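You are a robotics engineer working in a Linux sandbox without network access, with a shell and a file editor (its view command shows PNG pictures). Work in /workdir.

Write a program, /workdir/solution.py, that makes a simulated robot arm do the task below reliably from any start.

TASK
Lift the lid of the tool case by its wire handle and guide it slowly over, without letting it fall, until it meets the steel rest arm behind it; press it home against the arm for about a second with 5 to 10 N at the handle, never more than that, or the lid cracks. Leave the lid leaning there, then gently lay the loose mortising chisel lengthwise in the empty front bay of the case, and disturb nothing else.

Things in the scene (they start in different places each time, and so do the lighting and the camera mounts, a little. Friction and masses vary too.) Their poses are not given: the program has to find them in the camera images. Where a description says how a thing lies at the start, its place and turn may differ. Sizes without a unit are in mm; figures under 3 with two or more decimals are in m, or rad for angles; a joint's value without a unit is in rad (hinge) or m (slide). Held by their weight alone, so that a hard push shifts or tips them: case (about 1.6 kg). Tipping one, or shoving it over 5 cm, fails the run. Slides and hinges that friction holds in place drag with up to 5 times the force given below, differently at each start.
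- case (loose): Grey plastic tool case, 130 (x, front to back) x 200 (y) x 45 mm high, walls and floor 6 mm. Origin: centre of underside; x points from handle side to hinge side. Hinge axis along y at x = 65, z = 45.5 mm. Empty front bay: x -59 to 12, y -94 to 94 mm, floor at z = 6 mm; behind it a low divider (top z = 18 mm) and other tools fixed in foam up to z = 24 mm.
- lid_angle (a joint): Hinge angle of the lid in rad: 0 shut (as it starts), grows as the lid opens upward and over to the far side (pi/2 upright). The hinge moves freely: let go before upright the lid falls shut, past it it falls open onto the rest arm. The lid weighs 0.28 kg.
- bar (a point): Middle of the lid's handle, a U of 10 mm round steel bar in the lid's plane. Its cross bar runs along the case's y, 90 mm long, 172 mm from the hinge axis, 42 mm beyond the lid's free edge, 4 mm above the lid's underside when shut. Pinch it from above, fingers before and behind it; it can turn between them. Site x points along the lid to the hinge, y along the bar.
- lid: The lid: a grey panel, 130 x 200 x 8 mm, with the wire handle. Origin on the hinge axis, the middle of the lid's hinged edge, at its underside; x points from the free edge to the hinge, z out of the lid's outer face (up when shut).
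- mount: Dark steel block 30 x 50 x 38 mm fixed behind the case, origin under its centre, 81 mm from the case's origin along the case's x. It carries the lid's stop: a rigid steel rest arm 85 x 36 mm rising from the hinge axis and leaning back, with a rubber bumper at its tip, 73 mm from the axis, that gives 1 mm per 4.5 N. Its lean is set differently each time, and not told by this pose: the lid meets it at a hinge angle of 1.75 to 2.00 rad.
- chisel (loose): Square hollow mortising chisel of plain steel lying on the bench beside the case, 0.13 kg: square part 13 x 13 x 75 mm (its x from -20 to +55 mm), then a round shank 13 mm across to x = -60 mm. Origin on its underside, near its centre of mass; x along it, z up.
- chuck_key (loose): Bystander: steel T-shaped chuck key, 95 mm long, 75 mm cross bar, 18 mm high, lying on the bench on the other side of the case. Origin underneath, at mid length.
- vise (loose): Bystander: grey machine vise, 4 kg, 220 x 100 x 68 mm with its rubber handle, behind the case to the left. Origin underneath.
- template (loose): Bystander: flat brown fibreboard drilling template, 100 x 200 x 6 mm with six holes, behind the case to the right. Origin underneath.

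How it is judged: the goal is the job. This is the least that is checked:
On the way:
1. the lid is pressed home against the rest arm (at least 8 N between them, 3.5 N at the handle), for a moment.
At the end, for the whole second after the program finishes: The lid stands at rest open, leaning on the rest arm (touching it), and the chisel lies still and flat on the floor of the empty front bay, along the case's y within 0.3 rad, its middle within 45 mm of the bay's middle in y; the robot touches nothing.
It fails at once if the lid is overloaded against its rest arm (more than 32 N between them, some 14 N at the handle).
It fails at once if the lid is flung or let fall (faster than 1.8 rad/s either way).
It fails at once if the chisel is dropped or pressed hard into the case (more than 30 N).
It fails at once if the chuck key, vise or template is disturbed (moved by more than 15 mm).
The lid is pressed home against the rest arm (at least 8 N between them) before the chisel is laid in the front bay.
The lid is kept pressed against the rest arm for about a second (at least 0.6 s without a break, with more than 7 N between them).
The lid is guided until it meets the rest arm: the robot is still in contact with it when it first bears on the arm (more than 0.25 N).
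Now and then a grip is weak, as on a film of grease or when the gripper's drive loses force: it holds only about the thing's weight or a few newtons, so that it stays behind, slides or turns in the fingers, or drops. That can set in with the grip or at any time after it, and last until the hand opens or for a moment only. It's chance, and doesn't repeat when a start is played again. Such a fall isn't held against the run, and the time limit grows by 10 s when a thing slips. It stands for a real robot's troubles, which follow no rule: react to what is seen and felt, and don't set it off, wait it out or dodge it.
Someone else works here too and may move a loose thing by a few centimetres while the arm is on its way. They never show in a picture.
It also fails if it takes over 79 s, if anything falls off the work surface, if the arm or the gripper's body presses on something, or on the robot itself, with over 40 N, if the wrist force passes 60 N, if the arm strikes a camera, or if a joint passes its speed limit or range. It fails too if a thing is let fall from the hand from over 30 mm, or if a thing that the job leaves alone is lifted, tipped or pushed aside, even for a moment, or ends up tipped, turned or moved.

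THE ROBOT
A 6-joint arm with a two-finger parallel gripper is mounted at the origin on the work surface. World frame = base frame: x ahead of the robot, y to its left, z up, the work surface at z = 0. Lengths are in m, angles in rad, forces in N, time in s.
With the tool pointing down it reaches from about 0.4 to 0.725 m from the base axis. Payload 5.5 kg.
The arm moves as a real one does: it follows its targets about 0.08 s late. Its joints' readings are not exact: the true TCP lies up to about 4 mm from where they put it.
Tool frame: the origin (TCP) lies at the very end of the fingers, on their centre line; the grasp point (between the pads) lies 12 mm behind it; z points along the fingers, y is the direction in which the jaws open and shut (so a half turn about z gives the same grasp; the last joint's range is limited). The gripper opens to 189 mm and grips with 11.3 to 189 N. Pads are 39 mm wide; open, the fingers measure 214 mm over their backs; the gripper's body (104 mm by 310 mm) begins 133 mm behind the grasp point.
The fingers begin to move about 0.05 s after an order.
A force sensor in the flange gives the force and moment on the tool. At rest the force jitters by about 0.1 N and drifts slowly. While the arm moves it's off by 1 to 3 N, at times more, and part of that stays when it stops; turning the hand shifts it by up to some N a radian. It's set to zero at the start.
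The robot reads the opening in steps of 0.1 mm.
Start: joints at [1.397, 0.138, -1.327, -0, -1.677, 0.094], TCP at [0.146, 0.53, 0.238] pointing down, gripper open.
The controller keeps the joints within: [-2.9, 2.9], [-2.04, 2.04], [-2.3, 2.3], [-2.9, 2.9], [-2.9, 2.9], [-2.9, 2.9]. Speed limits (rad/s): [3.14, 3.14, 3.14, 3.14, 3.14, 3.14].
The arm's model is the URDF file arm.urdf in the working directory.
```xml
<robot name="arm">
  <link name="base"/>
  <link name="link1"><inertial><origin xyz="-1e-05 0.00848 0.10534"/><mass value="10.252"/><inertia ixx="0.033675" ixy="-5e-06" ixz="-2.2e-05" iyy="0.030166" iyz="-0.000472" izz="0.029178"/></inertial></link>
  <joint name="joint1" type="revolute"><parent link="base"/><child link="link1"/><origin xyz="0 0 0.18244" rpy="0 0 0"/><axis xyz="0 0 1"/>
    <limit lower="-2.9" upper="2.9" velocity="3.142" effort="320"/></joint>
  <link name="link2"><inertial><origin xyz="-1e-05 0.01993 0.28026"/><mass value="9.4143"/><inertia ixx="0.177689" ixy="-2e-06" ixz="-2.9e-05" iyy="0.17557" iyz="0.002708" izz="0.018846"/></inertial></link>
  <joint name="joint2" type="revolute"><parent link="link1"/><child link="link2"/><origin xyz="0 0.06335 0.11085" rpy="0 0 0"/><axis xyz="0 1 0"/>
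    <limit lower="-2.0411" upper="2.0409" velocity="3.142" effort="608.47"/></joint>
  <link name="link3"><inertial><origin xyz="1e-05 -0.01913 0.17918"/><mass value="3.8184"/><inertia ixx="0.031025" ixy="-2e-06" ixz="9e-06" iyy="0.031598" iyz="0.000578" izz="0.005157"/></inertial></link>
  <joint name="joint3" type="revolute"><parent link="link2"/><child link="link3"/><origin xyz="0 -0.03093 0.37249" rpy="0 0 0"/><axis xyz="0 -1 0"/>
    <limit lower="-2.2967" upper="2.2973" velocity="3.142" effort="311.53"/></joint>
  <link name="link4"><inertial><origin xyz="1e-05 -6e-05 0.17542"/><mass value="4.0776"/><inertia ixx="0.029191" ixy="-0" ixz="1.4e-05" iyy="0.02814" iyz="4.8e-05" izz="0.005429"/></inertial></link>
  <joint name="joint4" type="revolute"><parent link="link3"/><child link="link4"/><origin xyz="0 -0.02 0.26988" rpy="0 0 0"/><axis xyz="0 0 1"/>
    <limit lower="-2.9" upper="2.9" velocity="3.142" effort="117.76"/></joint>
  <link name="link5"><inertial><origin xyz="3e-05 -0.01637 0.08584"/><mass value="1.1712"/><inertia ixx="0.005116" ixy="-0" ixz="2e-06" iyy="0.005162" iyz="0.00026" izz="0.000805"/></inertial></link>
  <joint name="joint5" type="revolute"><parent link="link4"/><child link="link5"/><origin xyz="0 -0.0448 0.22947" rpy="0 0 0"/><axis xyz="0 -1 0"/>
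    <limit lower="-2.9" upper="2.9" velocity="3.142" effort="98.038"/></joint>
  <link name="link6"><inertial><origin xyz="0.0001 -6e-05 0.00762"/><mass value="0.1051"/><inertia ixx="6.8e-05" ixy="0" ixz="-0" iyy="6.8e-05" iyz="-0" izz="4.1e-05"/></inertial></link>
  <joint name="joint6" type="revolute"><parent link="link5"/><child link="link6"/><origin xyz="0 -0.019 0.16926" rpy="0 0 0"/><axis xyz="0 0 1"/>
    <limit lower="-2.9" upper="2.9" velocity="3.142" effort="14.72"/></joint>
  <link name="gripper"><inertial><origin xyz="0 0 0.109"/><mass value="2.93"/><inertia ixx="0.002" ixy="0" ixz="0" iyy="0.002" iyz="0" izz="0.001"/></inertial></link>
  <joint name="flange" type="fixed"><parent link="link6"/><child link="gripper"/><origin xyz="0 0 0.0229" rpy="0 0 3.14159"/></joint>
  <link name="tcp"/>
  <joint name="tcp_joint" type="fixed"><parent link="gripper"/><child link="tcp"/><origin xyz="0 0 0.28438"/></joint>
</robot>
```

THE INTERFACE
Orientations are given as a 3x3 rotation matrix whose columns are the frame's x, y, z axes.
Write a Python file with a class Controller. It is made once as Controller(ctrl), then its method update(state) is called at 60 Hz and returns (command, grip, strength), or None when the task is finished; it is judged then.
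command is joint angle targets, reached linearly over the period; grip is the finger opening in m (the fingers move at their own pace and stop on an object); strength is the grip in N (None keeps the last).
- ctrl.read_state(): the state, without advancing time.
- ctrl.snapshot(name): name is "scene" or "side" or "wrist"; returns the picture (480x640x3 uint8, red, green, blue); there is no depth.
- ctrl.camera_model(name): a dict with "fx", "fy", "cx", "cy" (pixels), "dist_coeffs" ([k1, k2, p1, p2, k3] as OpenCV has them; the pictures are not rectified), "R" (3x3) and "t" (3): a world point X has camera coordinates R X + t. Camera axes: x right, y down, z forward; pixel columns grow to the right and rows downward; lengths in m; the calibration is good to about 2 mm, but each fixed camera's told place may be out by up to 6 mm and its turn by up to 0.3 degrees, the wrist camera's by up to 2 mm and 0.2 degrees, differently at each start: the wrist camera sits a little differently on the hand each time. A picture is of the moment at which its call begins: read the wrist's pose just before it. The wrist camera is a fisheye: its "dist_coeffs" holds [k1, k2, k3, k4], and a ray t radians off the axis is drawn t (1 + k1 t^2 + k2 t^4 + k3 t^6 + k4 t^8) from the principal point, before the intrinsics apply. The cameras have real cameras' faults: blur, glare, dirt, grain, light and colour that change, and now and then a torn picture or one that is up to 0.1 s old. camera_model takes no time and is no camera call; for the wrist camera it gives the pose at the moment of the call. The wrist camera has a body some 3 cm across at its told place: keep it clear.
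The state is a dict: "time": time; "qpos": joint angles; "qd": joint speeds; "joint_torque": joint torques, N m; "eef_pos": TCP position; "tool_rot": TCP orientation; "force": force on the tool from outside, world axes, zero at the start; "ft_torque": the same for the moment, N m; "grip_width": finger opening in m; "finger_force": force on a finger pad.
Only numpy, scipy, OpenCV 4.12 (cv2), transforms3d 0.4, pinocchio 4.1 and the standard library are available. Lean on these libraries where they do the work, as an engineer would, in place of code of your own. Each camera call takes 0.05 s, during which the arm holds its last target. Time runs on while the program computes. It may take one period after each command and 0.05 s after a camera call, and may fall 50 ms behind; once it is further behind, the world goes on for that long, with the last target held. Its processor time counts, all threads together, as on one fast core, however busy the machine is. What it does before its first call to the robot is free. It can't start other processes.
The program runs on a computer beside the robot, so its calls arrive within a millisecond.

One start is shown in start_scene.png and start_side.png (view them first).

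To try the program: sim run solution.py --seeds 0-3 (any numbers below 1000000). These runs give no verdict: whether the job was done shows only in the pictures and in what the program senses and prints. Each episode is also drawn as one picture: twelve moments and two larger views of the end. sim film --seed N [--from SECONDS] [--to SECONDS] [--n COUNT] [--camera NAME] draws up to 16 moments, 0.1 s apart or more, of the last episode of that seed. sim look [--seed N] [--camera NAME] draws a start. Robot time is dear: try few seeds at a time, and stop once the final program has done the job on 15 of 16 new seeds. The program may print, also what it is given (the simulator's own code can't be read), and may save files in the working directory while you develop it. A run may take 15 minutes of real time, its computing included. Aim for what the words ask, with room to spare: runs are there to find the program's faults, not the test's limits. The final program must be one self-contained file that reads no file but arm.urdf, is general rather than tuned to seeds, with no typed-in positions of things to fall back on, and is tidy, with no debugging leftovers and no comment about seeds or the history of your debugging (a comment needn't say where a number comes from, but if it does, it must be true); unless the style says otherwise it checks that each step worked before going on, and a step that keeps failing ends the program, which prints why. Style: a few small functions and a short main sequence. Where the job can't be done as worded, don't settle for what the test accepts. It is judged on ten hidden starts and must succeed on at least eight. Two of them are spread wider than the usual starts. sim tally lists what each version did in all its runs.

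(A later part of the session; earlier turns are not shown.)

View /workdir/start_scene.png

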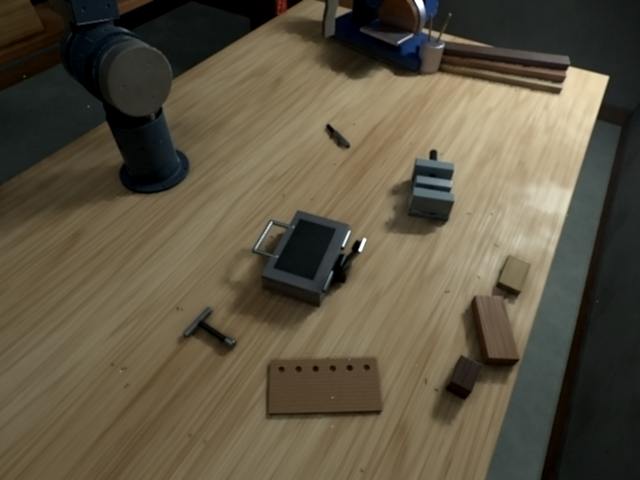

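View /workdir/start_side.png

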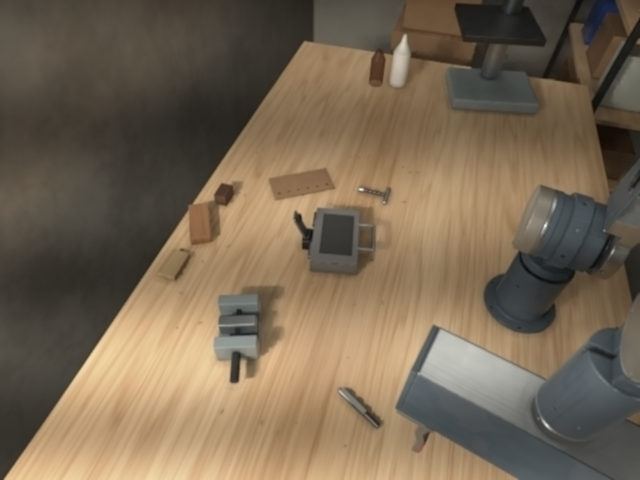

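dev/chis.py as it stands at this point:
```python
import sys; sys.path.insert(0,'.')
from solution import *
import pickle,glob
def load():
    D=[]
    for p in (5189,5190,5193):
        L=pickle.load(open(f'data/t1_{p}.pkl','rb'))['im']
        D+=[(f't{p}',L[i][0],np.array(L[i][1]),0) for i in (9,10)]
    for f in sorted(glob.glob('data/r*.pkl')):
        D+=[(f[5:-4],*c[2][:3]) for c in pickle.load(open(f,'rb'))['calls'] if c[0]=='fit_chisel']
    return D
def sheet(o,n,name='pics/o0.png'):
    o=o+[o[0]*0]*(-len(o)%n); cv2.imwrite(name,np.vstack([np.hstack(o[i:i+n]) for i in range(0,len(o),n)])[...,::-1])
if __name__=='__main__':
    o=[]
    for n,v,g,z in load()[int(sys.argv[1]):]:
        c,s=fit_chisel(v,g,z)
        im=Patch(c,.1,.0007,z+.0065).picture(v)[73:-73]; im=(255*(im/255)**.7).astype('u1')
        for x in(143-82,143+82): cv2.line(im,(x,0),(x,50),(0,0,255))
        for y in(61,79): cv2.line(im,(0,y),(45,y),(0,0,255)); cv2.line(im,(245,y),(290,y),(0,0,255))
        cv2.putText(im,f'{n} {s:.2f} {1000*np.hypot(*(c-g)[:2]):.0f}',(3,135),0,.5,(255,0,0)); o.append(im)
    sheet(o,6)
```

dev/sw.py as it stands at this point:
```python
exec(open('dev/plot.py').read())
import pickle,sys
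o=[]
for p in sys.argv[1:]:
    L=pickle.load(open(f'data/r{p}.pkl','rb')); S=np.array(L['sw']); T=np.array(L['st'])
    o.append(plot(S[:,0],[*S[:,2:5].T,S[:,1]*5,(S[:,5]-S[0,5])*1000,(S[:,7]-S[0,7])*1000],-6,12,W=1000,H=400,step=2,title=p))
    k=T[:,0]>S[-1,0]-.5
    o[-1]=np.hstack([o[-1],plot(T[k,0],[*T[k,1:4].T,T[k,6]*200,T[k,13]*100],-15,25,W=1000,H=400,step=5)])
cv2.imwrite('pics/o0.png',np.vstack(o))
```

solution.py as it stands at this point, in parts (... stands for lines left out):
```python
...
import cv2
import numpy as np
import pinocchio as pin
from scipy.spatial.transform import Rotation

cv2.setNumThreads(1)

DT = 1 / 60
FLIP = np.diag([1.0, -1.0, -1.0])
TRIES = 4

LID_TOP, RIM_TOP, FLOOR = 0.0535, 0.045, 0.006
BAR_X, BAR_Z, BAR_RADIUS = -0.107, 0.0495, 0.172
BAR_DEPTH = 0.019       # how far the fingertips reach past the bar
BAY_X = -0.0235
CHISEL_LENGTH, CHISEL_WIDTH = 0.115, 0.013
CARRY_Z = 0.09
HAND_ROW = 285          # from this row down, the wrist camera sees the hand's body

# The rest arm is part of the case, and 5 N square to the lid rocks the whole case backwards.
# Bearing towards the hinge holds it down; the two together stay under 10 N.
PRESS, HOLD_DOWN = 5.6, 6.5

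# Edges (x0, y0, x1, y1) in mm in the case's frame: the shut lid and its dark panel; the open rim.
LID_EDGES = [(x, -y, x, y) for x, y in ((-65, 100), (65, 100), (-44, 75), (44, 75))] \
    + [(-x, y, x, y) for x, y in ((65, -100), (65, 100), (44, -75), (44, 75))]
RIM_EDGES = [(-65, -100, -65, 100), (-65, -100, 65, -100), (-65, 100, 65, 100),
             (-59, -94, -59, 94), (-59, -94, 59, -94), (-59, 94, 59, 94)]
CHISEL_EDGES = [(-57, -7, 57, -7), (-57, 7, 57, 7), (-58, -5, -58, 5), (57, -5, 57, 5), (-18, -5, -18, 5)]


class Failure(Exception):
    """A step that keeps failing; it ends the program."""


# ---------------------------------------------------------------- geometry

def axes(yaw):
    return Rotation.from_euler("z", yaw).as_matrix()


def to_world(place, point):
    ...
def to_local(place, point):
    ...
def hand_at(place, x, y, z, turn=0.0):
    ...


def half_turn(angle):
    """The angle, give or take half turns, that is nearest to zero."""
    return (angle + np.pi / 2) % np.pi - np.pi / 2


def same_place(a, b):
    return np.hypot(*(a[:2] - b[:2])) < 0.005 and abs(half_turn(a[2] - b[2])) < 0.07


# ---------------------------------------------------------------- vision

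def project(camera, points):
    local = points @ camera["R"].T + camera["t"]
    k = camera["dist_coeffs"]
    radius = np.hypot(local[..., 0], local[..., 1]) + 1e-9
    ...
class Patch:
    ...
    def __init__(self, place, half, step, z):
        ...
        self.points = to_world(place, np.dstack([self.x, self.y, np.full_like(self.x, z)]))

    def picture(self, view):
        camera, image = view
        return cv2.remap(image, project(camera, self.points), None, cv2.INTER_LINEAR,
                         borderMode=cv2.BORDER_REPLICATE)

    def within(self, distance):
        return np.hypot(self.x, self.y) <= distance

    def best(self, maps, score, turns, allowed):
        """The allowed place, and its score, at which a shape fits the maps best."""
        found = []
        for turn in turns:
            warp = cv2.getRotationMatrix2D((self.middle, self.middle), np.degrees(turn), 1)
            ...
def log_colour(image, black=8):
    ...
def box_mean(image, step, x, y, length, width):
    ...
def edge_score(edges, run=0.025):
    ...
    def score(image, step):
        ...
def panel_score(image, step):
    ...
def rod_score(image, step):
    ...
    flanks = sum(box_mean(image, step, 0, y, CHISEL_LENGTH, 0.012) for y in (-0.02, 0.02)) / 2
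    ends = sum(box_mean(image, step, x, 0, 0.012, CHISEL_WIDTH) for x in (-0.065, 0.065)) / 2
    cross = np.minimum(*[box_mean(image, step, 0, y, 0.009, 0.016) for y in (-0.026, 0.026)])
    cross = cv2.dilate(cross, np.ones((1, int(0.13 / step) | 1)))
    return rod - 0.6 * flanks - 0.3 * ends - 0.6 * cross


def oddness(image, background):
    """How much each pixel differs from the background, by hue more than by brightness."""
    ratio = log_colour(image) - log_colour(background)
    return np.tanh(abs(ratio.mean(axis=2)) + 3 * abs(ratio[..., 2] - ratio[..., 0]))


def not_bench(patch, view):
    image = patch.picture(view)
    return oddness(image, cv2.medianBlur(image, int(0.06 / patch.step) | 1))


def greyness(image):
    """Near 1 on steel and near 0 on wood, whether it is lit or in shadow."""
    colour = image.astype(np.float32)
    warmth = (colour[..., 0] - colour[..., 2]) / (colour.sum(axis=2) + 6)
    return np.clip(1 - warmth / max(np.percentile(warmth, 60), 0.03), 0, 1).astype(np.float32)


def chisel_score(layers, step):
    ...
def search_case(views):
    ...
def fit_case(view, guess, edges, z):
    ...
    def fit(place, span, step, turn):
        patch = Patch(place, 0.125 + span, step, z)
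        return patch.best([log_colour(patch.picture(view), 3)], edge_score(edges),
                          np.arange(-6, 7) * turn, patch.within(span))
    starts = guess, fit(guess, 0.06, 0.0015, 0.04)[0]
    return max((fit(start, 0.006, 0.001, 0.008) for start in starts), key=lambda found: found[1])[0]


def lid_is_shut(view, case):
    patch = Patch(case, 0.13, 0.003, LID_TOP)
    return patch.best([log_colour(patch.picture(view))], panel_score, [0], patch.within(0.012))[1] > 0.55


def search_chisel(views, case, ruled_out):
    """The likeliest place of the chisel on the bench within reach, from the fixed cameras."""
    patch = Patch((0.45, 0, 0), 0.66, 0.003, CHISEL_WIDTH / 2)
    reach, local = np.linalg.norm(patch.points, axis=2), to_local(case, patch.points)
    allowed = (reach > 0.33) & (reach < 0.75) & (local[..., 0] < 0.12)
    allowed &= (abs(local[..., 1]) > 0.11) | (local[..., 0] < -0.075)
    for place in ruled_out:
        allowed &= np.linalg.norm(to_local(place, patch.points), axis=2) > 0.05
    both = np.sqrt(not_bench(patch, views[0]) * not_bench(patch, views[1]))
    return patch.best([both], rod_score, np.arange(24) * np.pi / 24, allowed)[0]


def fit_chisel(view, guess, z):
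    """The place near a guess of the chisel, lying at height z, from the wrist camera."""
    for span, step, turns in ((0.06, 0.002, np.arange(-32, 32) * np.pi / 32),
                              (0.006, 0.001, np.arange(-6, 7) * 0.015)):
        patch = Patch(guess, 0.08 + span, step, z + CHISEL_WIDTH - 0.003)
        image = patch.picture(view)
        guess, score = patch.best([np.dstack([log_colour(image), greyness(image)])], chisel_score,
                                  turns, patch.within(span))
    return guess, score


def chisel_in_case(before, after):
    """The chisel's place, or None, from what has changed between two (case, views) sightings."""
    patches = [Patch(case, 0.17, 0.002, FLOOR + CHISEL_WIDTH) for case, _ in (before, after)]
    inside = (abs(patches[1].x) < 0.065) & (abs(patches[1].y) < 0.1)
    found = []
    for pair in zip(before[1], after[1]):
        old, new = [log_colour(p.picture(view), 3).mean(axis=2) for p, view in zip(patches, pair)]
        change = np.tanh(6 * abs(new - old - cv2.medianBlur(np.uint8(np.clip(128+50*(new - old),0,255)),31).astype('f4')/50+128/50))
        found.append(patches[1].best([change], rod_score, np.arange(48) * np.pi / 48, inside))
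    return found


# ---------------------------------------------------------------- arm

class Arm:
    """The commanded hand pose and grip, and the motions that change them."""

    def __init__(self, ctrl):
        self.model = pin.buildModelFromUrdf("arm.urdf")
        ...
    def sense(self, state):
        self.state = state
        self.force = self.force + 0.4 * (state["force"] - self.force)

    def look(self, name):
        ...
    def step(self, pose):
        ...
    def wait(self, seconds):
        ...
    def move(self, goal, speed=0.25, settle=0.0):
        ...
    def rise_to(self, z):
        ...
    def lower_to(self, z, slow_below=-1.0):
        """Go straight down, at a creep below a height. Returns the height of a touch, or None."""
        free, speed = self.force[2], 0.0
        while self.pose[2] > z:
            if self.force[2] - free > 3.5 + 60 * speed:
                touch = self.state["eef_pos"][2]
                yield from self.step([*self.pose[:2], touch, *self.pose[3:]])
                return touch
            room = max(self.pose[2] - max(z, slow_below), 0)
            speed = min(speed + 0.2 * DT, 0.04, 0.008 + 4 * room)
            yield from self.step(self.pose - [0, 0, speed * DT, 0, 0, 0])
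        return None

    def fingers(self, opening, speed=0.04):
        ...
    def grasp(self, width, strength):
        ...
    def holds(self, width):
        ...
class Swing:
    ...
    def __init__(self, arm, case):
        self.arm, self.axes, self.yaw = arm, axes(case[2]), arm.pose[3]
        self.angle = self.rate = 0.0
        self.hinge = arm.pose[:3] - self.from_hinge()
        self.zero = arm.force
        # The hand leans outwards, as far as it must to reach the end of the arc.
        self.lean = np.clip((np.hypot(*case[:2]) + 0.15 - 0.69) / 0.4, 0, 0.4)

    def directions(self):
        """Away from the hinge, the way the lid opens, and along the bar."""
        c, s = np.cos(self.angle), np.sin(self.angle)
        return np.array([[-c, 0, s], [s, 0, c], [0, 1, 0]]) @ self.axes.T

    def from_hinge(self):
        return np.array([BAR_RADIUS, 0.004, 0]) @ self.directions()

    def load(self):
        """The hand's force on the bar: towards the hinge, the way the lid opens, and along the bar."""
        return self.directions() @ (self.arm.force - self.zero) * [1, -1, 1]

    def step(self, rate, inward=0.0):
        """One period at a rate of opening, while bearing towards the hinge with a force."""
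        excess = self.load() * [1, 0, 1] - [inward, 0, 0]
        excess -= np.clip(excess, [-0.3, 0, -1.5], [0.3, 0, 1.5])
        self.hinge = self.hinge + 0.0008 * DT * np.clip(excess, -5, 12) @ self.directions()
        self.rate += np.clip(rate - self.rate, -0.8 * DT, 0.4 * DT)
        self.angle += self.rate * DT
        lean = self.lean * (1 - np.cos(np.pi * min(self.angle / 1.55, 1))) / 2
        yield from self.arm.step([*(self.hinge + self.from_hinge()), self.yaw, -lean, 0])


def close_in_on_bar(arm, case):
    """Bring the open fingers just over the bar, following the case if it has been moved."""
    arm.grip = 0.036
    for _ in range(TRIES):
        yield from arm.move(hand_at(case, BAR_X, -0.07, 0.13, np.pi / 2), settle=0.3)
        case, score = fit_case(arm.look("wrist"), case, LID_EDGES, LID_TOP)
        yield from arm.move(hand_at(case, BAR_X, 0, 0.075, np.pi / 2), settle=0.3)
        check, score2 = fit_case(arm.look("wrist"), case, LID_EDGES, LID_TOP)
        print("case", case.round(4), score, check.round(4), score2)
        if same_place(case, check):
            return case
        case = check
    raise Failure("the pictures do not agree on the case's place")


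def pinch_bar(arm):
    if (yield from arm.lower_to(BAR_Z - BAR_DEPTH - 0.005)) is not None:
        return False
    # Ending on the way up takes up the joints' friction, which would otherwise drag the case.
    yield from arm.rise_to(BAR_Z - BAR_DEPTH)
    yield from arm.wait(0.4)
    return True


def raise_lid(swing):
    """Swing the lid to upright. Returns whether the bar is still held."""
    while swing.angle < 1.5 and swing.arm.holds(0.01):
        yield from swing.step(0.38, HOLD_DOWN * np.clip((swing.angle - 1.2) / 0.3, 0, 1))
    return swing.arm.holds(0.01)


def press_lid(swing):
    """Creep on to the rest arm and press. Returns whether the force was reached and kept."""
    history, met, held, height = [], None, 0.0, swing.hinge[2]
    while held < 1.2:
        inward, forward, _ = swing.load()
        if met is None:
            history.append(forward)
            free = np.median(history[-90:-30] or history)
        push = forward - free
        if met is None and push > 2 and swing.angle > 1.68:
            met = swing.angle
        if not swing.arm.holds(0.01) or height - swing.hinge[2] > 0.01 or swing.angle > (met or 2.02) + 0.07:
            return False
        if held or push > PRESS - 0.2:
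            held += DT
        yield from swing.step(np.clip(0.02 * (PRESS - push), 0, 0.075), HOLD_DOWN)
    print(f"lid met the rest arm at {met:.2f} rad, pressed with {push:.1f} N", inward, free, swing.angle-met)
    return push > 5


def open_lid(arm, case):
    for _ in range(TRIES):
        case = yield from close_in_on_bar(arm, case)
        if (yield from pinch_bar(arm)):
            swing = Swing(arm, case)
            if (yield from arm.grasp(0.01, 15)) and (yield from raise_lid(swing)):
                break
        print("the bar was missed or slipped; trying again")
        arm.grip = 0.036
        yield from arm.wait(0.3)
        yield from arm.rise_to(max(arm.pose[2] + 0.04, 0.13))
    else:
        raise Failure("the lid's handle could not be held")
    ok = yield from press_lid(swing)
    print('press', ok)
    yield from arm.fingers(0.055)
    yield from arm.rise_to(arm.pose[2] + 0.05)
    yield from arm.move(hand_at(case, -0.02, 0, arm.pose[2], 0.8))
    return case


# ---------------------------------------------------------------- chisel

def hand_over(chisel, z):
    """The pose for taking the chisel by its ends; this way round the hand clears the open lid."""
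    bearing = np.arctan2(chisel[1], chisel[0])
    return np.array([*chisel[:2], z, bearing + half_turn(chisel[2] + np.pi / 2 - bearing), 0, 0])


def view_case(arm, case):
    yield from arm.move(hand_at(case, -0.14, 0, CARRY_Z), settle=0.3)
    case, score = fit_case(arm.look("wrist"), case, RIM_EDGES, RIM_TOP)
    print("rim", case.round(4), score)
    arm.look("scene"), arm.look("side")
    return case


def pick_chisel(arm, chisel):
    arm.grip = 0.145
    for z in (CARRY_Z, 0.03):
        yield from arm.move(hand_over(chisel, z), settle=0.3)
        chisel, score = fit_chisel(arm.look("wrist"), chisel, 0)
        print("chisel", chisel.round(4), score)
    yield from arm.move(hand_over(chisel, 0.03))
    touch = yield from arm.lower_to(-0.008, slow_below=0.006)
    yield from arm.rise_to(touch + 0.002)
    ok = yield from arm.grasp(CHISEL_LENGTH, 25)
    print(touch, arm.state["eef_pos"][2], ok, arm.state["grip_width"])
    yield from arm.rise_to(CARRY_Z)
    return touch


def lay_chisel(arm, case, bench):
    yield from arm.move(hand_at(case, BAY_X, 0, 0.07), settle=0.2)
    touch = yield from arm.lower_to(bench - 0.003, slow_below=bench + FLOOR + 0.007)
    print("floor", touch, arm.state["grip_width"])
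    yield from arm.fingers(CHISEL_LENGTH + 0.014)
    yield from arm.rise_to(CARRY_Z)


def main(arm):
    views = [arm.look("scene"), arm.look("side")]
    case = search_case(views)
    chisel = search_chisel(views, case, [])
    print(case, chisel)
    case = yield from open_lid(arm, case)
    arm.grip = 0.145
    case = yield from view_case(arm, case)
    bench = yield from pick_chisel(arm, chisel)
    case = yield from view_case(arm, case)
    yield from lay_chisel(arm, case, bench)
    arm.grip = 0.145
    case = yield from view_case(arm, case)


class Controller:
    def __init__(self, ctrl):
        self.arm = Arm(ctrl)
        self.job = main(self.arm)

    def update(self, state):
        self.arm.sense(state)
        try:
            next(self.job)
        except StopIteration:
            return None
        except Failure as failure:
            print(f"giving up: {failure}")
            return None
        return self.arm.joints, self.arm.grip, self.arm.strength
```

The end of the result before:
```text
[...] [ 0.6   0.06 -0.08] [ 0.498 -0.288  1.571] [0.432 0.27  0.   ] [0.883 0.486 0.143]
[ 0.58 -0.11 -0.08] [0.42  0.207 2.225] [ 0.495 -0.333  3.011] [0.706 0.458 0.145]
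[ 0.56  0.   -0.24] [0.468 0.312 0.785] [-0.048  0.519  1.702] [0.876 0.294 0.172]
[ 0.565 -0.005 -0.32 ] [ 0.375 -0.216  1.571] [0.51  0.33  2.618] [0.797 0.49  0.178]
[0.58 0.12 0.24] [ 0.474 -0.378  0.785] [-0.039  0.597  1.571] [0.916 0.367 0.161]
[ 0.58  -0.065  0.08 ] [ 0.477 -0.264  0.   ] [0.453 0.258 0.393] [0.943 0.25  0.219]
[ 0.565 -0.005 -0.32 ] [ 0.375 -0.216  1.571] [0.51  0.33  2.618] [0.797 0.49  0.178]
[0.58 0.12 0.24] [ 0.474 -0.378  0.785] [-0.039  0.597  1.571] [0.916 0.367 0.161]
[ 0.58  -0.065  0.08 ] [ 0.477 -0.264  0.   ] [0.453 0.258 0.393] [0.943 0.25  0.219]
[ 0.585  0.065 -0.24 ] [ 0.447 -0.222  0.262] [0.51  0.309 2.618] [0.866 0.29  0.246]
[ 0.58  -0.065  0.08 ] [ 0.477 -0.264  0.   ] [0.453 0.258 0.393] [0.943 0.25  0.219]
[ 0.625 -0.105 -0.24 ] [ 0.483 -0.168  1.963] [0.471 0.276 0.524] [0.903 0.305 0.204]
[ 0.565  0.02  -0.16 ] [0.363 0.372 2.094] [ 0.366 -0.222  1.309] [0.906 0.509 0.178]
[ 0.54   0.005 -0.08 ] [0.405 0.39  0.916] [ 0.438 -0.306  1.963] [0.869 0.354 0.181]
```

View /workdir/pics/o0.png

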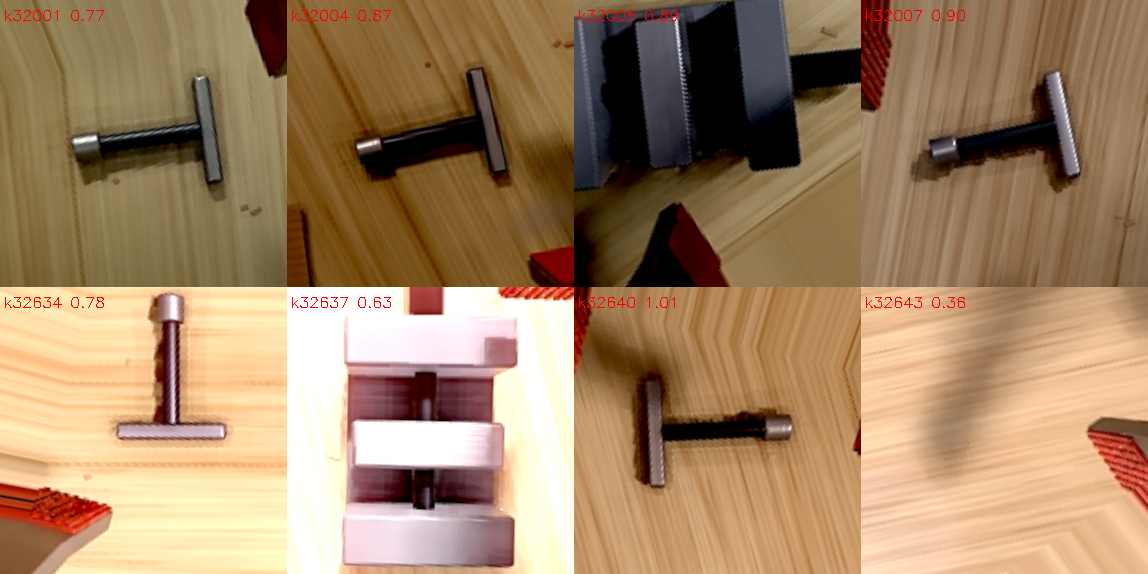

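```bash
cd /workdir; cat > dev/tune.py <<'E'
import sys; sys.path.insert(0,'dev')
from chis import *
import solution as S
from multiprocessing import Pool
V={}
for f in sorted(glob.glob('data/[rk]*.pkl')):
    for c in pickle.load(open(f,'rb'))['calls']:
        if c[0]=='search_chisel': V.setdefault(tuple(c[2][1].round(2)),(c[2][0],c[2][1],c[3])); break
def mk(wm,fl,en,cr,rel,fy):
    def rod_score(image, step):
        parts = [box_mean(image, step, x, 0, CHISEL_LENGTH / 7, 0.009) for x in np.arange(-3, 4) * CHISEL_LENGTH / 7]
        rod = (1-wm)*np.mean(parts, axis=0) + wm*np.min(parts, axis=0)
        flanks = sum(box_mean(image, step, 0, y, CHISEL_LENGTH, 0.012) for y in (-fy, fy)) / 2
        ends = sum(box_mean(image, step, x, 0, 0.012, CHISEL_WIDTH) for x in (-0.066, 0.066)) / 2
        arms=[box_mean(image, step, 0, y, 0.009, 0.016) for y in (-0.027, 0.027)]
        cross = (1-rel)*np.minimum(*arms)+rel*np.maximum(*arms)
        cross = cv2.dilate(cross, np.ones((1, int(0.12 / step) | 1)))
        return rod - fl * flanks - en * ends - cr * cross
    return rod_score
b=Patch.best; sc=[]
def bb(s,*a):
    r=b(s,*a); sc.append(r[1]); return r
Patch.best=bb
K=[[c for c in pickle.load(open(f,'rb'))['calls'] if c[0]=='fit_chisel'][0][2] for f in sorted(glob.glob('data/k*.pkl'))]
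D=load(); D=[D[i] for i in (0,1,3,4,26,28,29,30,31)]
def ev(p):
    S.rod_score=mk(*p); R=[]
    for v,c,ch in V.values():
        sc.clear(); d=np.array([np.cos(ch[2]),np.sin(ch[2]),0])*.04
        f=search_chisel(v,c,[]); search_chisel(v,c,[ch,ch+d,ch-d]); R.append([sc[0] if np.hypot(*(f-ch)[:2])<.02 else -1,sc[1]])
    R=np.array(R)
    return p,np.sort(R[:,0]-R[:,1])[:4].round(2),R[:,0].min().round(2),R[:,1].max().round(2),np.sort([fit_chisel(*d[1:])[1] for d in D])[:6].round(2),np.sort([fit_chisel(*k)[1] for k in K])[-3:].round(2)
P=[(.5,.6,.3,.6,0,.02),(.8,.3,.3,.6,0,.02),(.8,.3,.3,1,0,.02),(1,.3,.1,.8,0,.025),(.8,.0,.2,.8,.3,.025),(.8,.5,.1,.8,0,.028),(1,0,0,.7,.5,.028),(.7,.3,.1,1.2,0,.028)]
with Pool(4) as p:
    for r in p.map(ev,P): print(*r)
E
OMP_NUM_THREADS=1 python3 dev/tune.py
```

```text
(0.5, 0.6, 0.3, 0.6, 0, 0.02) [0.06 0.06 0.12 0.13] 0.26 0.29 [0.84 0.88 0.91 0.99 1.   1.03] [0.88 0.89 0.97]
(0.8, 0.3, 0.3, 0.6, 0, 0.02) [0.05 0.08 0.09 0.1 ] 0.3 0.34 [0.75 0.76 0.8  0.91 0.94 0.95] [0.85 0.88 1.06]
(0.8, 0.3, 0.3, 1, 0, 0.02) [0.06 0.1  0.1  0.11] 0.24 0.29 [0.56 0.69 0.7  0.81 0.88 0.9 ] [0.77 0.86 1.04]
(1, 0.3, 0.1, 0.8, 0, 0.025) [0.05 0.06 0.11 0.13] 0.31 0.4 [0.49 0.55 0.71 0.78 0.94 0.95] [0.8  0.82 1.17]
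(0.8, 0.0, 0.2, 0.8, 0.3, 0.025) [0.06 0.09 0.14 0.15] 0.33 0.31 [0.68 0.68 0.74 0.85 0.93 0.94] [0.78 0.79 1.05]
(0.8, 0.5, 0.1, 0.8, 0, 0.028) [0.08 0.09 0.11 0.12] 0.31 0.37 [0.47 0.58 0.71 0.81 0.97 0.97] [0.83 0.87 1.08]
(1, 0, 0, 0.7, 0.5, 0.028) [0.1  0.13 0.14 0.19] 0.33 0.35 [0.61 0.64 0.71 0.79 0.93 0.96] [0.69 0.73 1.04]
(0.7, 0.3, 0.1, 1.2, 0, 0.028) [0.05 0.07 0.11 0.13] 0.28 0.37 [0.52 0.61 0.7  0.79 0.95 0.96] [0.8  0.89 1.14]
```

```bash
cd /workdir; cat > dev/tune2.py <<'E'
src=open('dev/tune.py').read().split('def mk')[0]; exec(src)
np.set_printoptions(suppress=True,linewidth=200,precision=2)
def key_score(image, step):
    parts=[box_mean(image,step,x,y,l,w) for x,y,l,w in ((-.025,0,.04,.009),(.015,0,.04,.009),(.042,.025,.009,.02),(.042,-.025,.009,.02))]
    clear=np.mean([box_mean(image,step,x,y,l,w) for x,y,l,w in ((-.01,.028,.06,.015),(-.01,-.028,.06,.015),(.068,0,.015,.07))],axis=0)
    return np.min(parts,axis=0)-clear
def ev(a):
    views,case,ch=a
    patch = Patch((0.45, 0, 0), 0.66, 0.003, CHISEL_WIDTH / 2)
    reach, local = np.linalg.norm(patch.points, axis=2), to_local(case, patch.points)
    allowed = (reach > 0.33) & (reach < 0.75) & (local[..., 0] < 0.12)
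    allowed &= (abs(local[..., 1]) > 0.11) | (local[..., 0] < -0.075)
    F=[not_bench(patch, v) for v in views]; both = np.sqrt(F[0]*F[1])
    near=lambda p,r: np.linalg.norm(to_local(p, patch.points), axis=2) < r
    k,ks=patch.best([both],key_score,np.arange(32)*np.pi/16,allowed&~near(ch,.09))
    k2,ks2=patch.best([both],key_score,np.arange(32)*np.pi/16,near(ch,.08))
    T=np.arange(24)*np.pi/24
    out=[ks,ks2]
    dil=lambda i,s: cv2.dilate(rod_score(i,s),np.ones((3,3)))
    for maps,sc in(([both],rod_score),(F,dil)):
        out+=[patch.best(maps,sc,T,near(ch,.02))[1],patch.best(maps,sc,T,allowed&~near(ch,.09))[1],patch.best(maps,sc,T,allowed&~near(ch,.09)&~near(k,.07))[1]]
    return k,np.array(out)
with Pool(4) as p:
    for r in p.map(ev,list(V.values())): print(*r)
E
OMP_NUM_THREADS=1 python3 dev/tune2.py
```

```text
[ 0.43 -0.23  3.14] [0.37 0.11 0.39 0.17 0.17 0.44 0.32 0.32]
[ 0.47 -0.3   3.34] [0.54 0.03 0.44 0.18 0.11 0.43 0.22 0.22]
[ 0.51 -0.33  2.75] [0.48 0.05 0.44 0.21 0.21 0.41 0.35 0.35]
[ 0.46 -0.25  2.75] [0.47 0.13 0.35 0.21 0.18 0.34 0.36 0.36]
[0.47 0.35 3.14] [0.59 0.17 0.42 0.2  0.19 0.42 0.33 0.33]
[0.44 0.32 2.95] [0.54 0.09 0.43 0.3  0.3  0.47 0.26 0.26]
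[0.45 0.28 3.34] [0.41 0.04 0.42 0.19 0.09 0.42 0.19 0.19]
[ 0.49 -0.33  3.14] [0.42 0.13 0.46 0.16 0.16 0.46 0.28 0.28]
[0.42 0.31 2.55] [0.42 0.08 0.55 0.25 0.19 0.55 0.28 0.28]
[ 0.43 -0.3   2.95] [0.38 0.15 0.32 0.17 0.07 0.26 0.33 0.33]
[ 0.44 -0.26  2.36] [0.34 0.26 0.44 0.14 0.14 0.48 0.16 0.16]
[0.44 0.24 2.75] [0.41 0.02 0.42 0.15 0.09 0.42 0.2  0.2 ]
[ 0.48 -0.3   3.14] [0.41 0.04 0.34 0.16 0.13 0.39 0.28 0.28]
[0.42 0.3  3.14] [0.38 0.08 0.36 0.15 0.12 0.38 0.33 0.33]
[0.46 0.32 3.34] [0.39 0.16 0.34 0.2  0.14 0.41 0.21 0.18]
[ 0.48 -0.3   2.75] [0.45 0.03 0.46 0.18 0.14 0.46 0.18 0.14]
[ 0.49 -0.24  3.53] [0.34 0.03 0.46 0.12 0.08 0.49 0.14 0.14]
[0.44 0.26 3.53] [0.47 0.11 0.49 0.14 0.14 0.47 0.28 0.28]
[ 0.49 -0.33  3.34] [0.43 0.03 0.46 0.15 0.14 0.44 0.2  0.2 ]
[ 0.44 -0.3   3.14] [0.4  0.04 0.29 0.17 0.17 0.38 0.29 0.29]
[0.52 0.33 2.16] [0.52 0.05 0.49 0.18 0.17 0.48 0.19 0.15]
[0.48 0.29 3.14] [0.46 0.04 0.37 0.16 0.16 0.41 0.3  0.3 ]
[0.45 0.27 3.34] [0.44 0.21 0.25 0.22 0.18 0.28 0.22 0.2 ]
[0.51 0.3  2.95] [0.44 0.08 0.29 0.25 0.12 0.32 0.23 0.16]
[0.47 0.27 3.34] [0.39 0.16 0.31 0.2  0.18 0.35 0.25 0.25]
[ 0.41 -0.24  2.75] [0.42 0.05 0.51 0.18 0.14 0.52 0.29 0.29]
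[ 0.48 -0.29  3.53] [0.45 0.09 0.35 0.18 0.14 0.37 0.21 0.21]
```

```bash
cd /workdir; python3 - <<'E'
s=open('solution.py').read()
def rep(a,b):
    global s
    assert s.count(a)==1,a
    s=s.replace(a,b)
def between(a,b,new):
    global s
    i=s.index(a); j=s.index(b,i); s=s[:i]+new+s[j:]
between("LID_TOP, RIM_TOP","# Edges (x0",'''LID_TOP, RIM_TOP, FLOOR = 0.0535, 0.045, 0.006
BAR_X, BAR_Z, BAR_RADIUS, BAR_WIDTH = -0.107, 0.0495, 0.172, 0.01
BAR_DEPTH = 0.019       # how far the fingertips reach past the bar
BAY_X = -0.0235
FRONT_X = -0.13         # a free spot before the open case, from which the wrist camera sees into it
CHISEL_LENGTH, CHISEL_WIDTH = 0.115, 0.013
SPARE = 0.032           # how much wider than the chisel the fingers open
CARRY_Z = 0.09
HAND_ROW = 285          # from this row down, the wrist camera sees the hand's body

# The rest arm is part of the case, and 5 N square to the lid is enough to rock the case backwards.
# Bearing towards the hinge holds it down; the two forces together stay under 10 N.
PRESS, HOLD_DOWN = 5.5, 5.5

# Rectangles (x, y, length, width) in the case's frame that the fingers and the hand's body must miss.
WALLS = [(-0.062, 0, 0.006, 0.2), (0.078, 0, 0.038, 0.2), (0, -0.097, 0.13, 0.006), (0, 0.097, 0.13, 0.006)]
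OPEN_LID = (0.115, 0, 0.07, 0.2)

''')
rep("# Edges (x0, y0, x1, y1) in mm in the case's frame: the shut lid and its dark panel; the open rim.","# Edges (x0, y0, x1, y1) in mm: the shut lid and its dark panel, the open case's rim, the chisel.")
between("def same_place","# ------------------------------------------------",'''def near(a, b, distance, angle):
    return np.hypot(*(a[:2] - b[:2])) < distance and abs(half_turn(a[2] - b[2])) < angle


def overlap(place_a, box_a, place_b, box_b):
    """Whether two rectangles (x, y, length, width), each in its own place's frame, overlap."""
    rectangles = [(1000 * to_world(place, [x, y, 0])[:2], (1000 * length, 1000 * width), np.degrees(place[2]))
                  for place, (x, y, length, width) in ((place_a, box_a), (place_b, box_b))]
    return cv2.rotatedRectangleIntersection(*rectangles)[0] != cv2.INTERSECT_NONE


''')
rep('''    def within(self, distance):
        return np.hypot(self.x, self.y) <= distance
''','''    def within(self, distance, place=None):
        centre = self.place if place is None else place
        return np.linalg.norm(self.points[..., :2] - centre[:2], axis=2) <= distance
''')
between("def oddness","def greyness",'''def key_score(image, step):
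    """High for the chuck key's T, with clear bench around it."""
    parts = ((-0.025, 0, 0.04, 0.009), (0.015, 0, 0.04, 0.009), (0.042, 0.025, 0.009, 0.02),
             (0.042, -0.025, 0.009, 0.02))
    around = ((-0.01, 0.028, 0.06, 0.015), (-0.01, -0.028, 0.06, 0.015), (0.068, 0, 0.015, 0.07))
    return (np.min([box_mean(image, step, *box) for box in parts], axis=0)
            - np.mean([box_mean(image, step, *box) for box in around], axis=0))


def not_bench(image, step):
    """How much each pixel differs from its surroundings, by hue more than by brightness."""
    ratio = log_colour(image) - log_colour(cv2.medianBlur(image, int(0.06 / step) | 1))
    return np.tanh(abs(ratio.mean(axis=2)) + 3 * abs(ratio[..., 2] - ratio[..., 0]))


''')
between("def lid_is_shut","def search_chisel",'''def lid_is_shut(view, case):
    patch = Patch(case, 0.13, 0.003, LID_TOP)
    return patch.best([log_colour(patch.picture(view))], panel_score, [0], patch.within(0.012))[1] > 0.65


''')
between("    for place in ruled_out:","def fit_chisel",'''    both = np.sqrt(np.prod([not_bench(patch.picture(view), patch.step) for view in views], axis=0))
    key = patch.best([both], key_score, np.arange(32) * np.pi / 16, allowed)[0]
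    for place in [key, *ruled_out]:
        allowed &= ~patch.within(0.07, place)
    return patch.best([both], rod_score, np.arange(24) * np.pi / 24, allowed)[0]


''')
between("def fit_chisel","def chisel_in_case",'''def fit_chisel(view, guess):
    """The chisel's place on the bench near a guess, or None, from the wrist camera."""
    for span, step, turns in ((0.06, 0.002, np.arange(-32, 32) * np.pi / 32),
                              (0.006, 0.001, np.arange(-6, 7) * 0.015)):
        patch = Patch(guess, 0.08 + span, step, CHISEL_WIDTH - 0.003)
        image = patch.picture(view)
        guess, score = patch.best([np.dstack([log_colour(image), greyness(image)])], chisel_score,
                                  turns, patch.within(span))
    return guess if score > 0.65 else None


def change(old, new):
    """Where two log pictures differ, allowing for a small shift and a change of light."""
    new = new - np.median(new - old)
    window = np.ones((3, 3))
    beyond = [np.maximum(a - cv2.dilate(b, window), cv2.erode(b, window) - a) for a, b in ((new, old), (old, new))]
    return np.tanh(5 * np.maximum(beyond[0], 0))


''')
between("def chisel_in_case","# ---------------------------------------------------------------- arm",'''def chisel_in_case(before, after):
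    """The chisel's place, or None, from what differs between two (case, views) sightings."""
    patches = [Patch(case, 0.15, 0.002, FLOOR + CHISEL_WIDTH) for case, _ in (before, after)]
    inside = (abs(patches[1].x) < 0.059) & (abs(patches[1].y) < 0.094)
    changes = [change(*[log_colour(patch.picture(view), 3).mean(axis=2) for patch, view in zip(patches, pair)])
               for pair in zip(before[1], after[1])]
    place, score = patches[1].best([np.max(changes, axis=0)], rod_score, np.arange(48) * np.pi / 48, inside)
    return place if score > 0.25 else None


''')
rep('''        self.state = state
        self.force''','''        self.state = state
        self.force''')
rep("0.04, 0.008 + 4 * room","0.04, 0.007 + 4 * room")
between("    def from_hinge","class Controller",'''    def from_hinge(self):
        return np.array([BAR_RADIUS, 0.004, 0]) @ self.directions()

    def pose(self):
        lean = self.lean * (1 - np.cos(np.pi * min(self.angle / 1.55, 1))) / 2
        return np.array([*(self.hinge + self.from_hinge()), self.yaw, -lean, 0])

    def load(self):
        """The hand's force on the bar: towards the hinge, the way the lid opens, and along the bar."""
        return self.directions() @ (self.arm.force - self.zero) * [1, -1, 1]

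    def has_bar(self):
        return self.arm.state["grip_width"] > BAR_WIDTH / 2

    def step(self, rate, inward=0.0):
        """One period at a rate of opening, while bearing towards the hinge with a force."""
        excess = self.load() * [1, 0, 1] - [inward, 0, 0]
        excess -= np.clip(excess, [-0.3, 0, -1.5], [0.3, 0, 1.5])
        self.hinge = self.hinge + 0.0008 * DT * np.clip(excess, -5, 12) @ self.directions()
        self.hinge[2] = max(self.hinge[2], self.height - 0.011)     # the bar may slide up a weak grip
        self.rate += np.clip(rate - self.rate, -0.8 * DT, 0.4 * DT)
        self.angle += self.rate * DT
        yield from self.arm.step(self.pose())

    def halt(self):
        while abs(self.rate) > 1e-3:
            yield from self.step(0.0)


def close_in_on_bar(arm, case):
    """Bring the open fingers just over the bar, following the case if it has been moved."""
    for _ in range(TRIES):
        yield from arm.move(hand_at(case, BAR_X, -0.07, 0.13, np.pi / 2), settle=0.3)
        case = fit_case(arm.look("wrist"), case, LID_EDGES, LID_TOP)
        yield from arm.move(hand_at(case, BAR_X, 0, 0.075, np.pi / 2), settle=0.3)
        check = fit_case(arm.look("wrist"), case, LID_EDGES, LID_TOP)
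        if near(case, check, 0.005, 0.05):
            return case
    raise Failure("the pictures do not agree on the case's place")


def straddle_bar(arm):
    """Lower the fingers before and behind the bar. Returns whether they got there freely."""
    if (yield from arm.lower_to(BAR_Z - BAR_DEPTH - 0.005)) is not None:
        return False
    # Ending on the way up takes up the joints' friction, which would otherwise drag the case.
    yield from arm.rise_to(BAR_Z - BAR_DEPTH)
    yield from arm.wait(0.4)
    return True


def swing_upright(swing):
    """Swing the lid almost upright. Returns whether the bar is still held."""
    while swing.angle < 1.5:
        if not swing.has_bar():
            yield from swing.halt()
            return False
        yield from swing.step(0.38, HOLD_DOWN * np.clip((swing.angle - 1.2) / 0.3, 0, 1))
    return True


def lift_lid(arm, case):
    """Pinch the handle and raise the lid. Returns the case's place and the swing under way."""
    for _ in range(TRIES):
        arm.grip = 0.036
        case = yield from close_in_on_bar(arm, case)
        if (yield from straddle_bar(arm)):
            swing = Swing(arm, case)
            if (yield from arm.grasp(BAR_WIDTH, 12)) and (yield from swing_upright(swing)):
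                return case, swing
        print("the handle was missed or slipped out")
        yield from arm.fingers(0.036)
        yield from arm.rise_to(max(arm.pose[2] + 0.03, 0.13))
    raise Failure("the lid's handle could not be held")


def meet_rest_arm(swing):
    """Creep on until the lid bears on the rest arm. Returns the force that moving it freely took."""
    history = []
    while swing.angle < 2.15 and swing.has_bar():
        history.append(swing.load()[1])
        free = np.median(history[-90:-30] or history)
        if swing.angle > 1.68 and (history[-1] - free > 2 or swing.arm.state["grip_width"] > 0.013):
            return free
        yield from swing.step(0.075, HOLD_DOWN)
    raise Failure("the rest arm was not felt")


def press(swing, free):
    """Press the lid against the rest arm for a good second. Returns the mean force of that second."""
    met, forces = swing.angle, []
    while len(forces) < 1.3 / DT:
        force, travel = swing.load()[1] - free, swing.angle - met
        rate = np.clip(0.02 * (PRESS - force), -0.03, 0.075) if travel < 0.05 else 0.0
        if forces or rate < 0.008:
            forces.append(force)
        # More travel than the bumper's give means that the case is rocking.
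        yield from swing.step(rate, HOLD_DOWN + np.clip(150 * (travel - 0.028), 0, 1.5))
    return np.mean(forces[-round(1 / DT):])


def pinch_afresh(arm, swing, angle):
    """Take a new grip of the lid, which leans on the rest arm at an angle, and draw it back."""
    yield from arm.fingers(0.045)
    swing.angle, swing.rate, swing.hinge[2] = angle, 0.0, swing.height
    yield from arm.move(swing.pose(), settle=0.4)
    swing.zero = arm.force
    if not (yield from arm.grasp(BAR_WIDTH, 12)):
        raise Failure("the open lid's handle could not be pinched")
    while swing.angle > 1.4:
        yield from swing.step(-0.3)
    yield from swing_upright(swing)


def press_lid_home(arm, swing):
    """Guide the lid to the rest arm, press it home, and leave it leaning there."""
    for retry in (True, False):
        free = yield from meet_rest_arm(swing)
        resting = swing.angle - 0.02
        force = yield from press(swing, free)
        print(f"the lid met the rest arm at {resting:.2f} rad and was pressed with {force:.1f} N")
        if force >= 5 or not retry:
            break
        yield from pinch_afresh(arm, swing, resting)
    yield from arm.fingers(0.055)
    yield from arm.rise_to(arm.pose[2] + 0.05)
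    if force < 4:
        raise Failure("the lid could not be pressed home")


# ---------------------------------------------------------------- chisel

def sight_case(arm, case):
    """Go before the open case and look into it. Returns its place and two views of it."""
    yield from arm.move(hand_at(case, FRONT_X, 0, CARRY_Z), settle=0.3)
    views = [arm.look("wrist"), arm.look("scene")]
    case = fit_case(views[0], case, RIM_EDGES, RIM_TOP)
    if lid_is_shut(views[1], case):
        raise Failure("the lid has fallen shut")
    return case, views


def grip_place(chisel, width, shift=0.0):
    """The hand's place for closing over the chisel's length or width, shifted along the pads."""
    bearing = np.arctan2(chisel[1], chisel[0])
    yaw = bearing + half_turn(chisel[2] + (np.pi / 2 if width == CHISEL_LENGTH else 0) - bearing)
    return np.array([*to_world([*chisel[:2], yaw], [shift, 0, 0])[:2], yaw])


def choose_grip(chisel, case, widths):
    """The first grip, as (place, width), that leaves room for the fingers and the hand's body."""
    for width in widths:
        fingers = [(0, side * (width + SPARE + 0.018) / 2, 0.045, 0.024) for side in (-1, 1)]
        for shift in (0, 0.006, -0.006, 0.012, -0.012):
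            hand = grip_place(chisel, width, shift)
            if not (overlap(hand, (0, 0, 0.124, 0.33), case, OPEN_LID)
                    or any(overlap(hand, finger, case, wall) for finger in fingers for wall in WALLS)):
                return hand, width
    raise Failure("there is no room to take hold of the chisel")


def find_chisel(arm, case, guess):
    """Hover over the chisel and return its place; search the bench if it is not at the guess."""
    ruled_out = []
    for _ in range(TRIES):
        if guess is None:
            yield from arm.move(arm.home, settle=0.2)
            guess = search_chisel([arm.look("scene"), arm.look("side")], case, ruled_out)
            ruled_out.append(guess)
        yield from arm.move(hand_at(grip_place(guess, CHISEL_LENGTH), 0, 0, CARRY_Z + 0.01), settle=0.3)
        guess = fit_chisel(arm.look("wrist"), guess)
        if guess is not None:
            return guess
    raise Failure("the chisel is not to be found")


def take(arm, hand, width):
    """Feel for what the chisel lies on, and close just above it. Returns whether it is held."""
    yield from arm.move(hand_at(hand, 0, 0, arm.pose[2]), settle=0.2)
    touch = yield from arm.lower_to(-0.008, slow_below=0.006)
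    if touch is None:
        return False
    # The joints stick on a very small rise, so the hand comes down to the gripping height.
    yield from arm.rise_to(touch + 0.01)
    yield from arm.move(hand_at(hand, 0, 0, touch + 0.0015), settle=0.1)
    return (yield from arm.grasp(width, 25))


def lift_chisel(arm, case, chisel, widths):
    """Pick the chisel off the bench. Returns the width that is held, or why none is."""
    hand, width = choose_grip(chisel, case, widths)
    arm.grip = width + SPARE
    yield from arm.move(hand_at(hand, 0, 0, arm.pose[2]), settle=0.1)
    if (yield from arm.lower_to(0.035)) is not None:
        return "blocked"
    yield from arm.wait(0.25)
    check = fit_chisel(arm.look("wrist"), chisel)
    if check is None or not near(chisel, check, 0.015, 0.2):
        return "moved"
    return width if (yield from take(arm, hand, width)) else "missed"


def set_down(arm, place, z, width):
    """Lower the held chisel on to a surface and let go. Returns whether it was laid there."""
    yield from arm.move(hand_at(place, 0, 0, 0.07), settle=0.25)
    # A chisel that has slid in the fingers touches early.
    highest = z + 0.005 + CHISEL_WIDTH
    touch = yield from arm.lower_to(z - 0.008, slow_below=highest)
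    laid = touch is not None and touch < highest and arm.holds(width)
    if laid:
        yield from arm.fingers(width + 0.016)
    yield from arm.rise_to(CARRY_Z)
    return laid


def in_bay(chisel, case):
    ends = to_local(case, to_world(chisel, [[-0.05, 0, 0], [0.05, 0, 0]]))
    return (abs(ends[:, :2] - [BAY_X, 0]) < [0.034, 0.09]).all() and abs(ends[0, 0] - ends[1, 0]) < 0.027


def stow_chisel(arm, case, chisel):
    pass


def main(arm):
    pass


''')
rep("        self.zero = arm.force\n        # The hand","        self.height, self.zero = self.hinge[2], arm.force\n        # The hand")
open('solution.py','w').write(s)
from solution import *
import solution,pickle,glob,time
np.set_printoptions(suppress=True,linewidth=200,precision=3)
b=Patch.best
def bb(s,*a):
    r=b(s,*a); sc.append(r); return r
Patch.best=bb; o=[]
for p in (26484,26486,26490,26489):
    L=pickle.load(open(f'data/r{p}.pkl','rb')); C=[c for c in L['calls'] if c[0]=='fit_case']; case=C[0][3][0]
    I=[i[3] for i in L['im']]
    for nm,a,b_ in (('yes',I[4:6],I[-3:-1]),('no',I[4:6],I[-6:-4])):
        sc=[]; chisel_in_case((case,a),(case,b_)); f=sc[0]
        print(nm,to_local(case,[*f[0][:2],0])[:2],round(half_turn(f[0][2]-case[2]-np.pi/2),2),round(f[1],2))
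        P=Patch(case,.15,.002,.019); o.append(np.vstack([change(*[log_colour(P.picture(v),3).mean(2) for v in pair]) for pair in zip(a,b_)]))
cv2.imwrite('pics/o0.png',cv2.resize(np.hstack(o)*255,None,fx=1.5,fy=1.5))
E
```

View /workdir/pics/o0.png

```text
yes [-0.016 -0.014] -0.13 0.35
no [-0.058  0.002] -0.07 0.11
yes [-0.024  0.   ] 0.0 0.6
no [-0.026 -0.008] 0.0 0.03
yes [-0.014 -0.016] 0.0 0.53
no [-0.058 -0.046] 0.0 0.1
yes [-0.026  0.012] -0.07 0.38
no [-0.018  0.002] -0.07 0.02
[ WARN:0@1.630] global loadsave.cpp:1063 imwrite_ Unsupported depth image for selected encoder is fallbacked to CV_8U.
```

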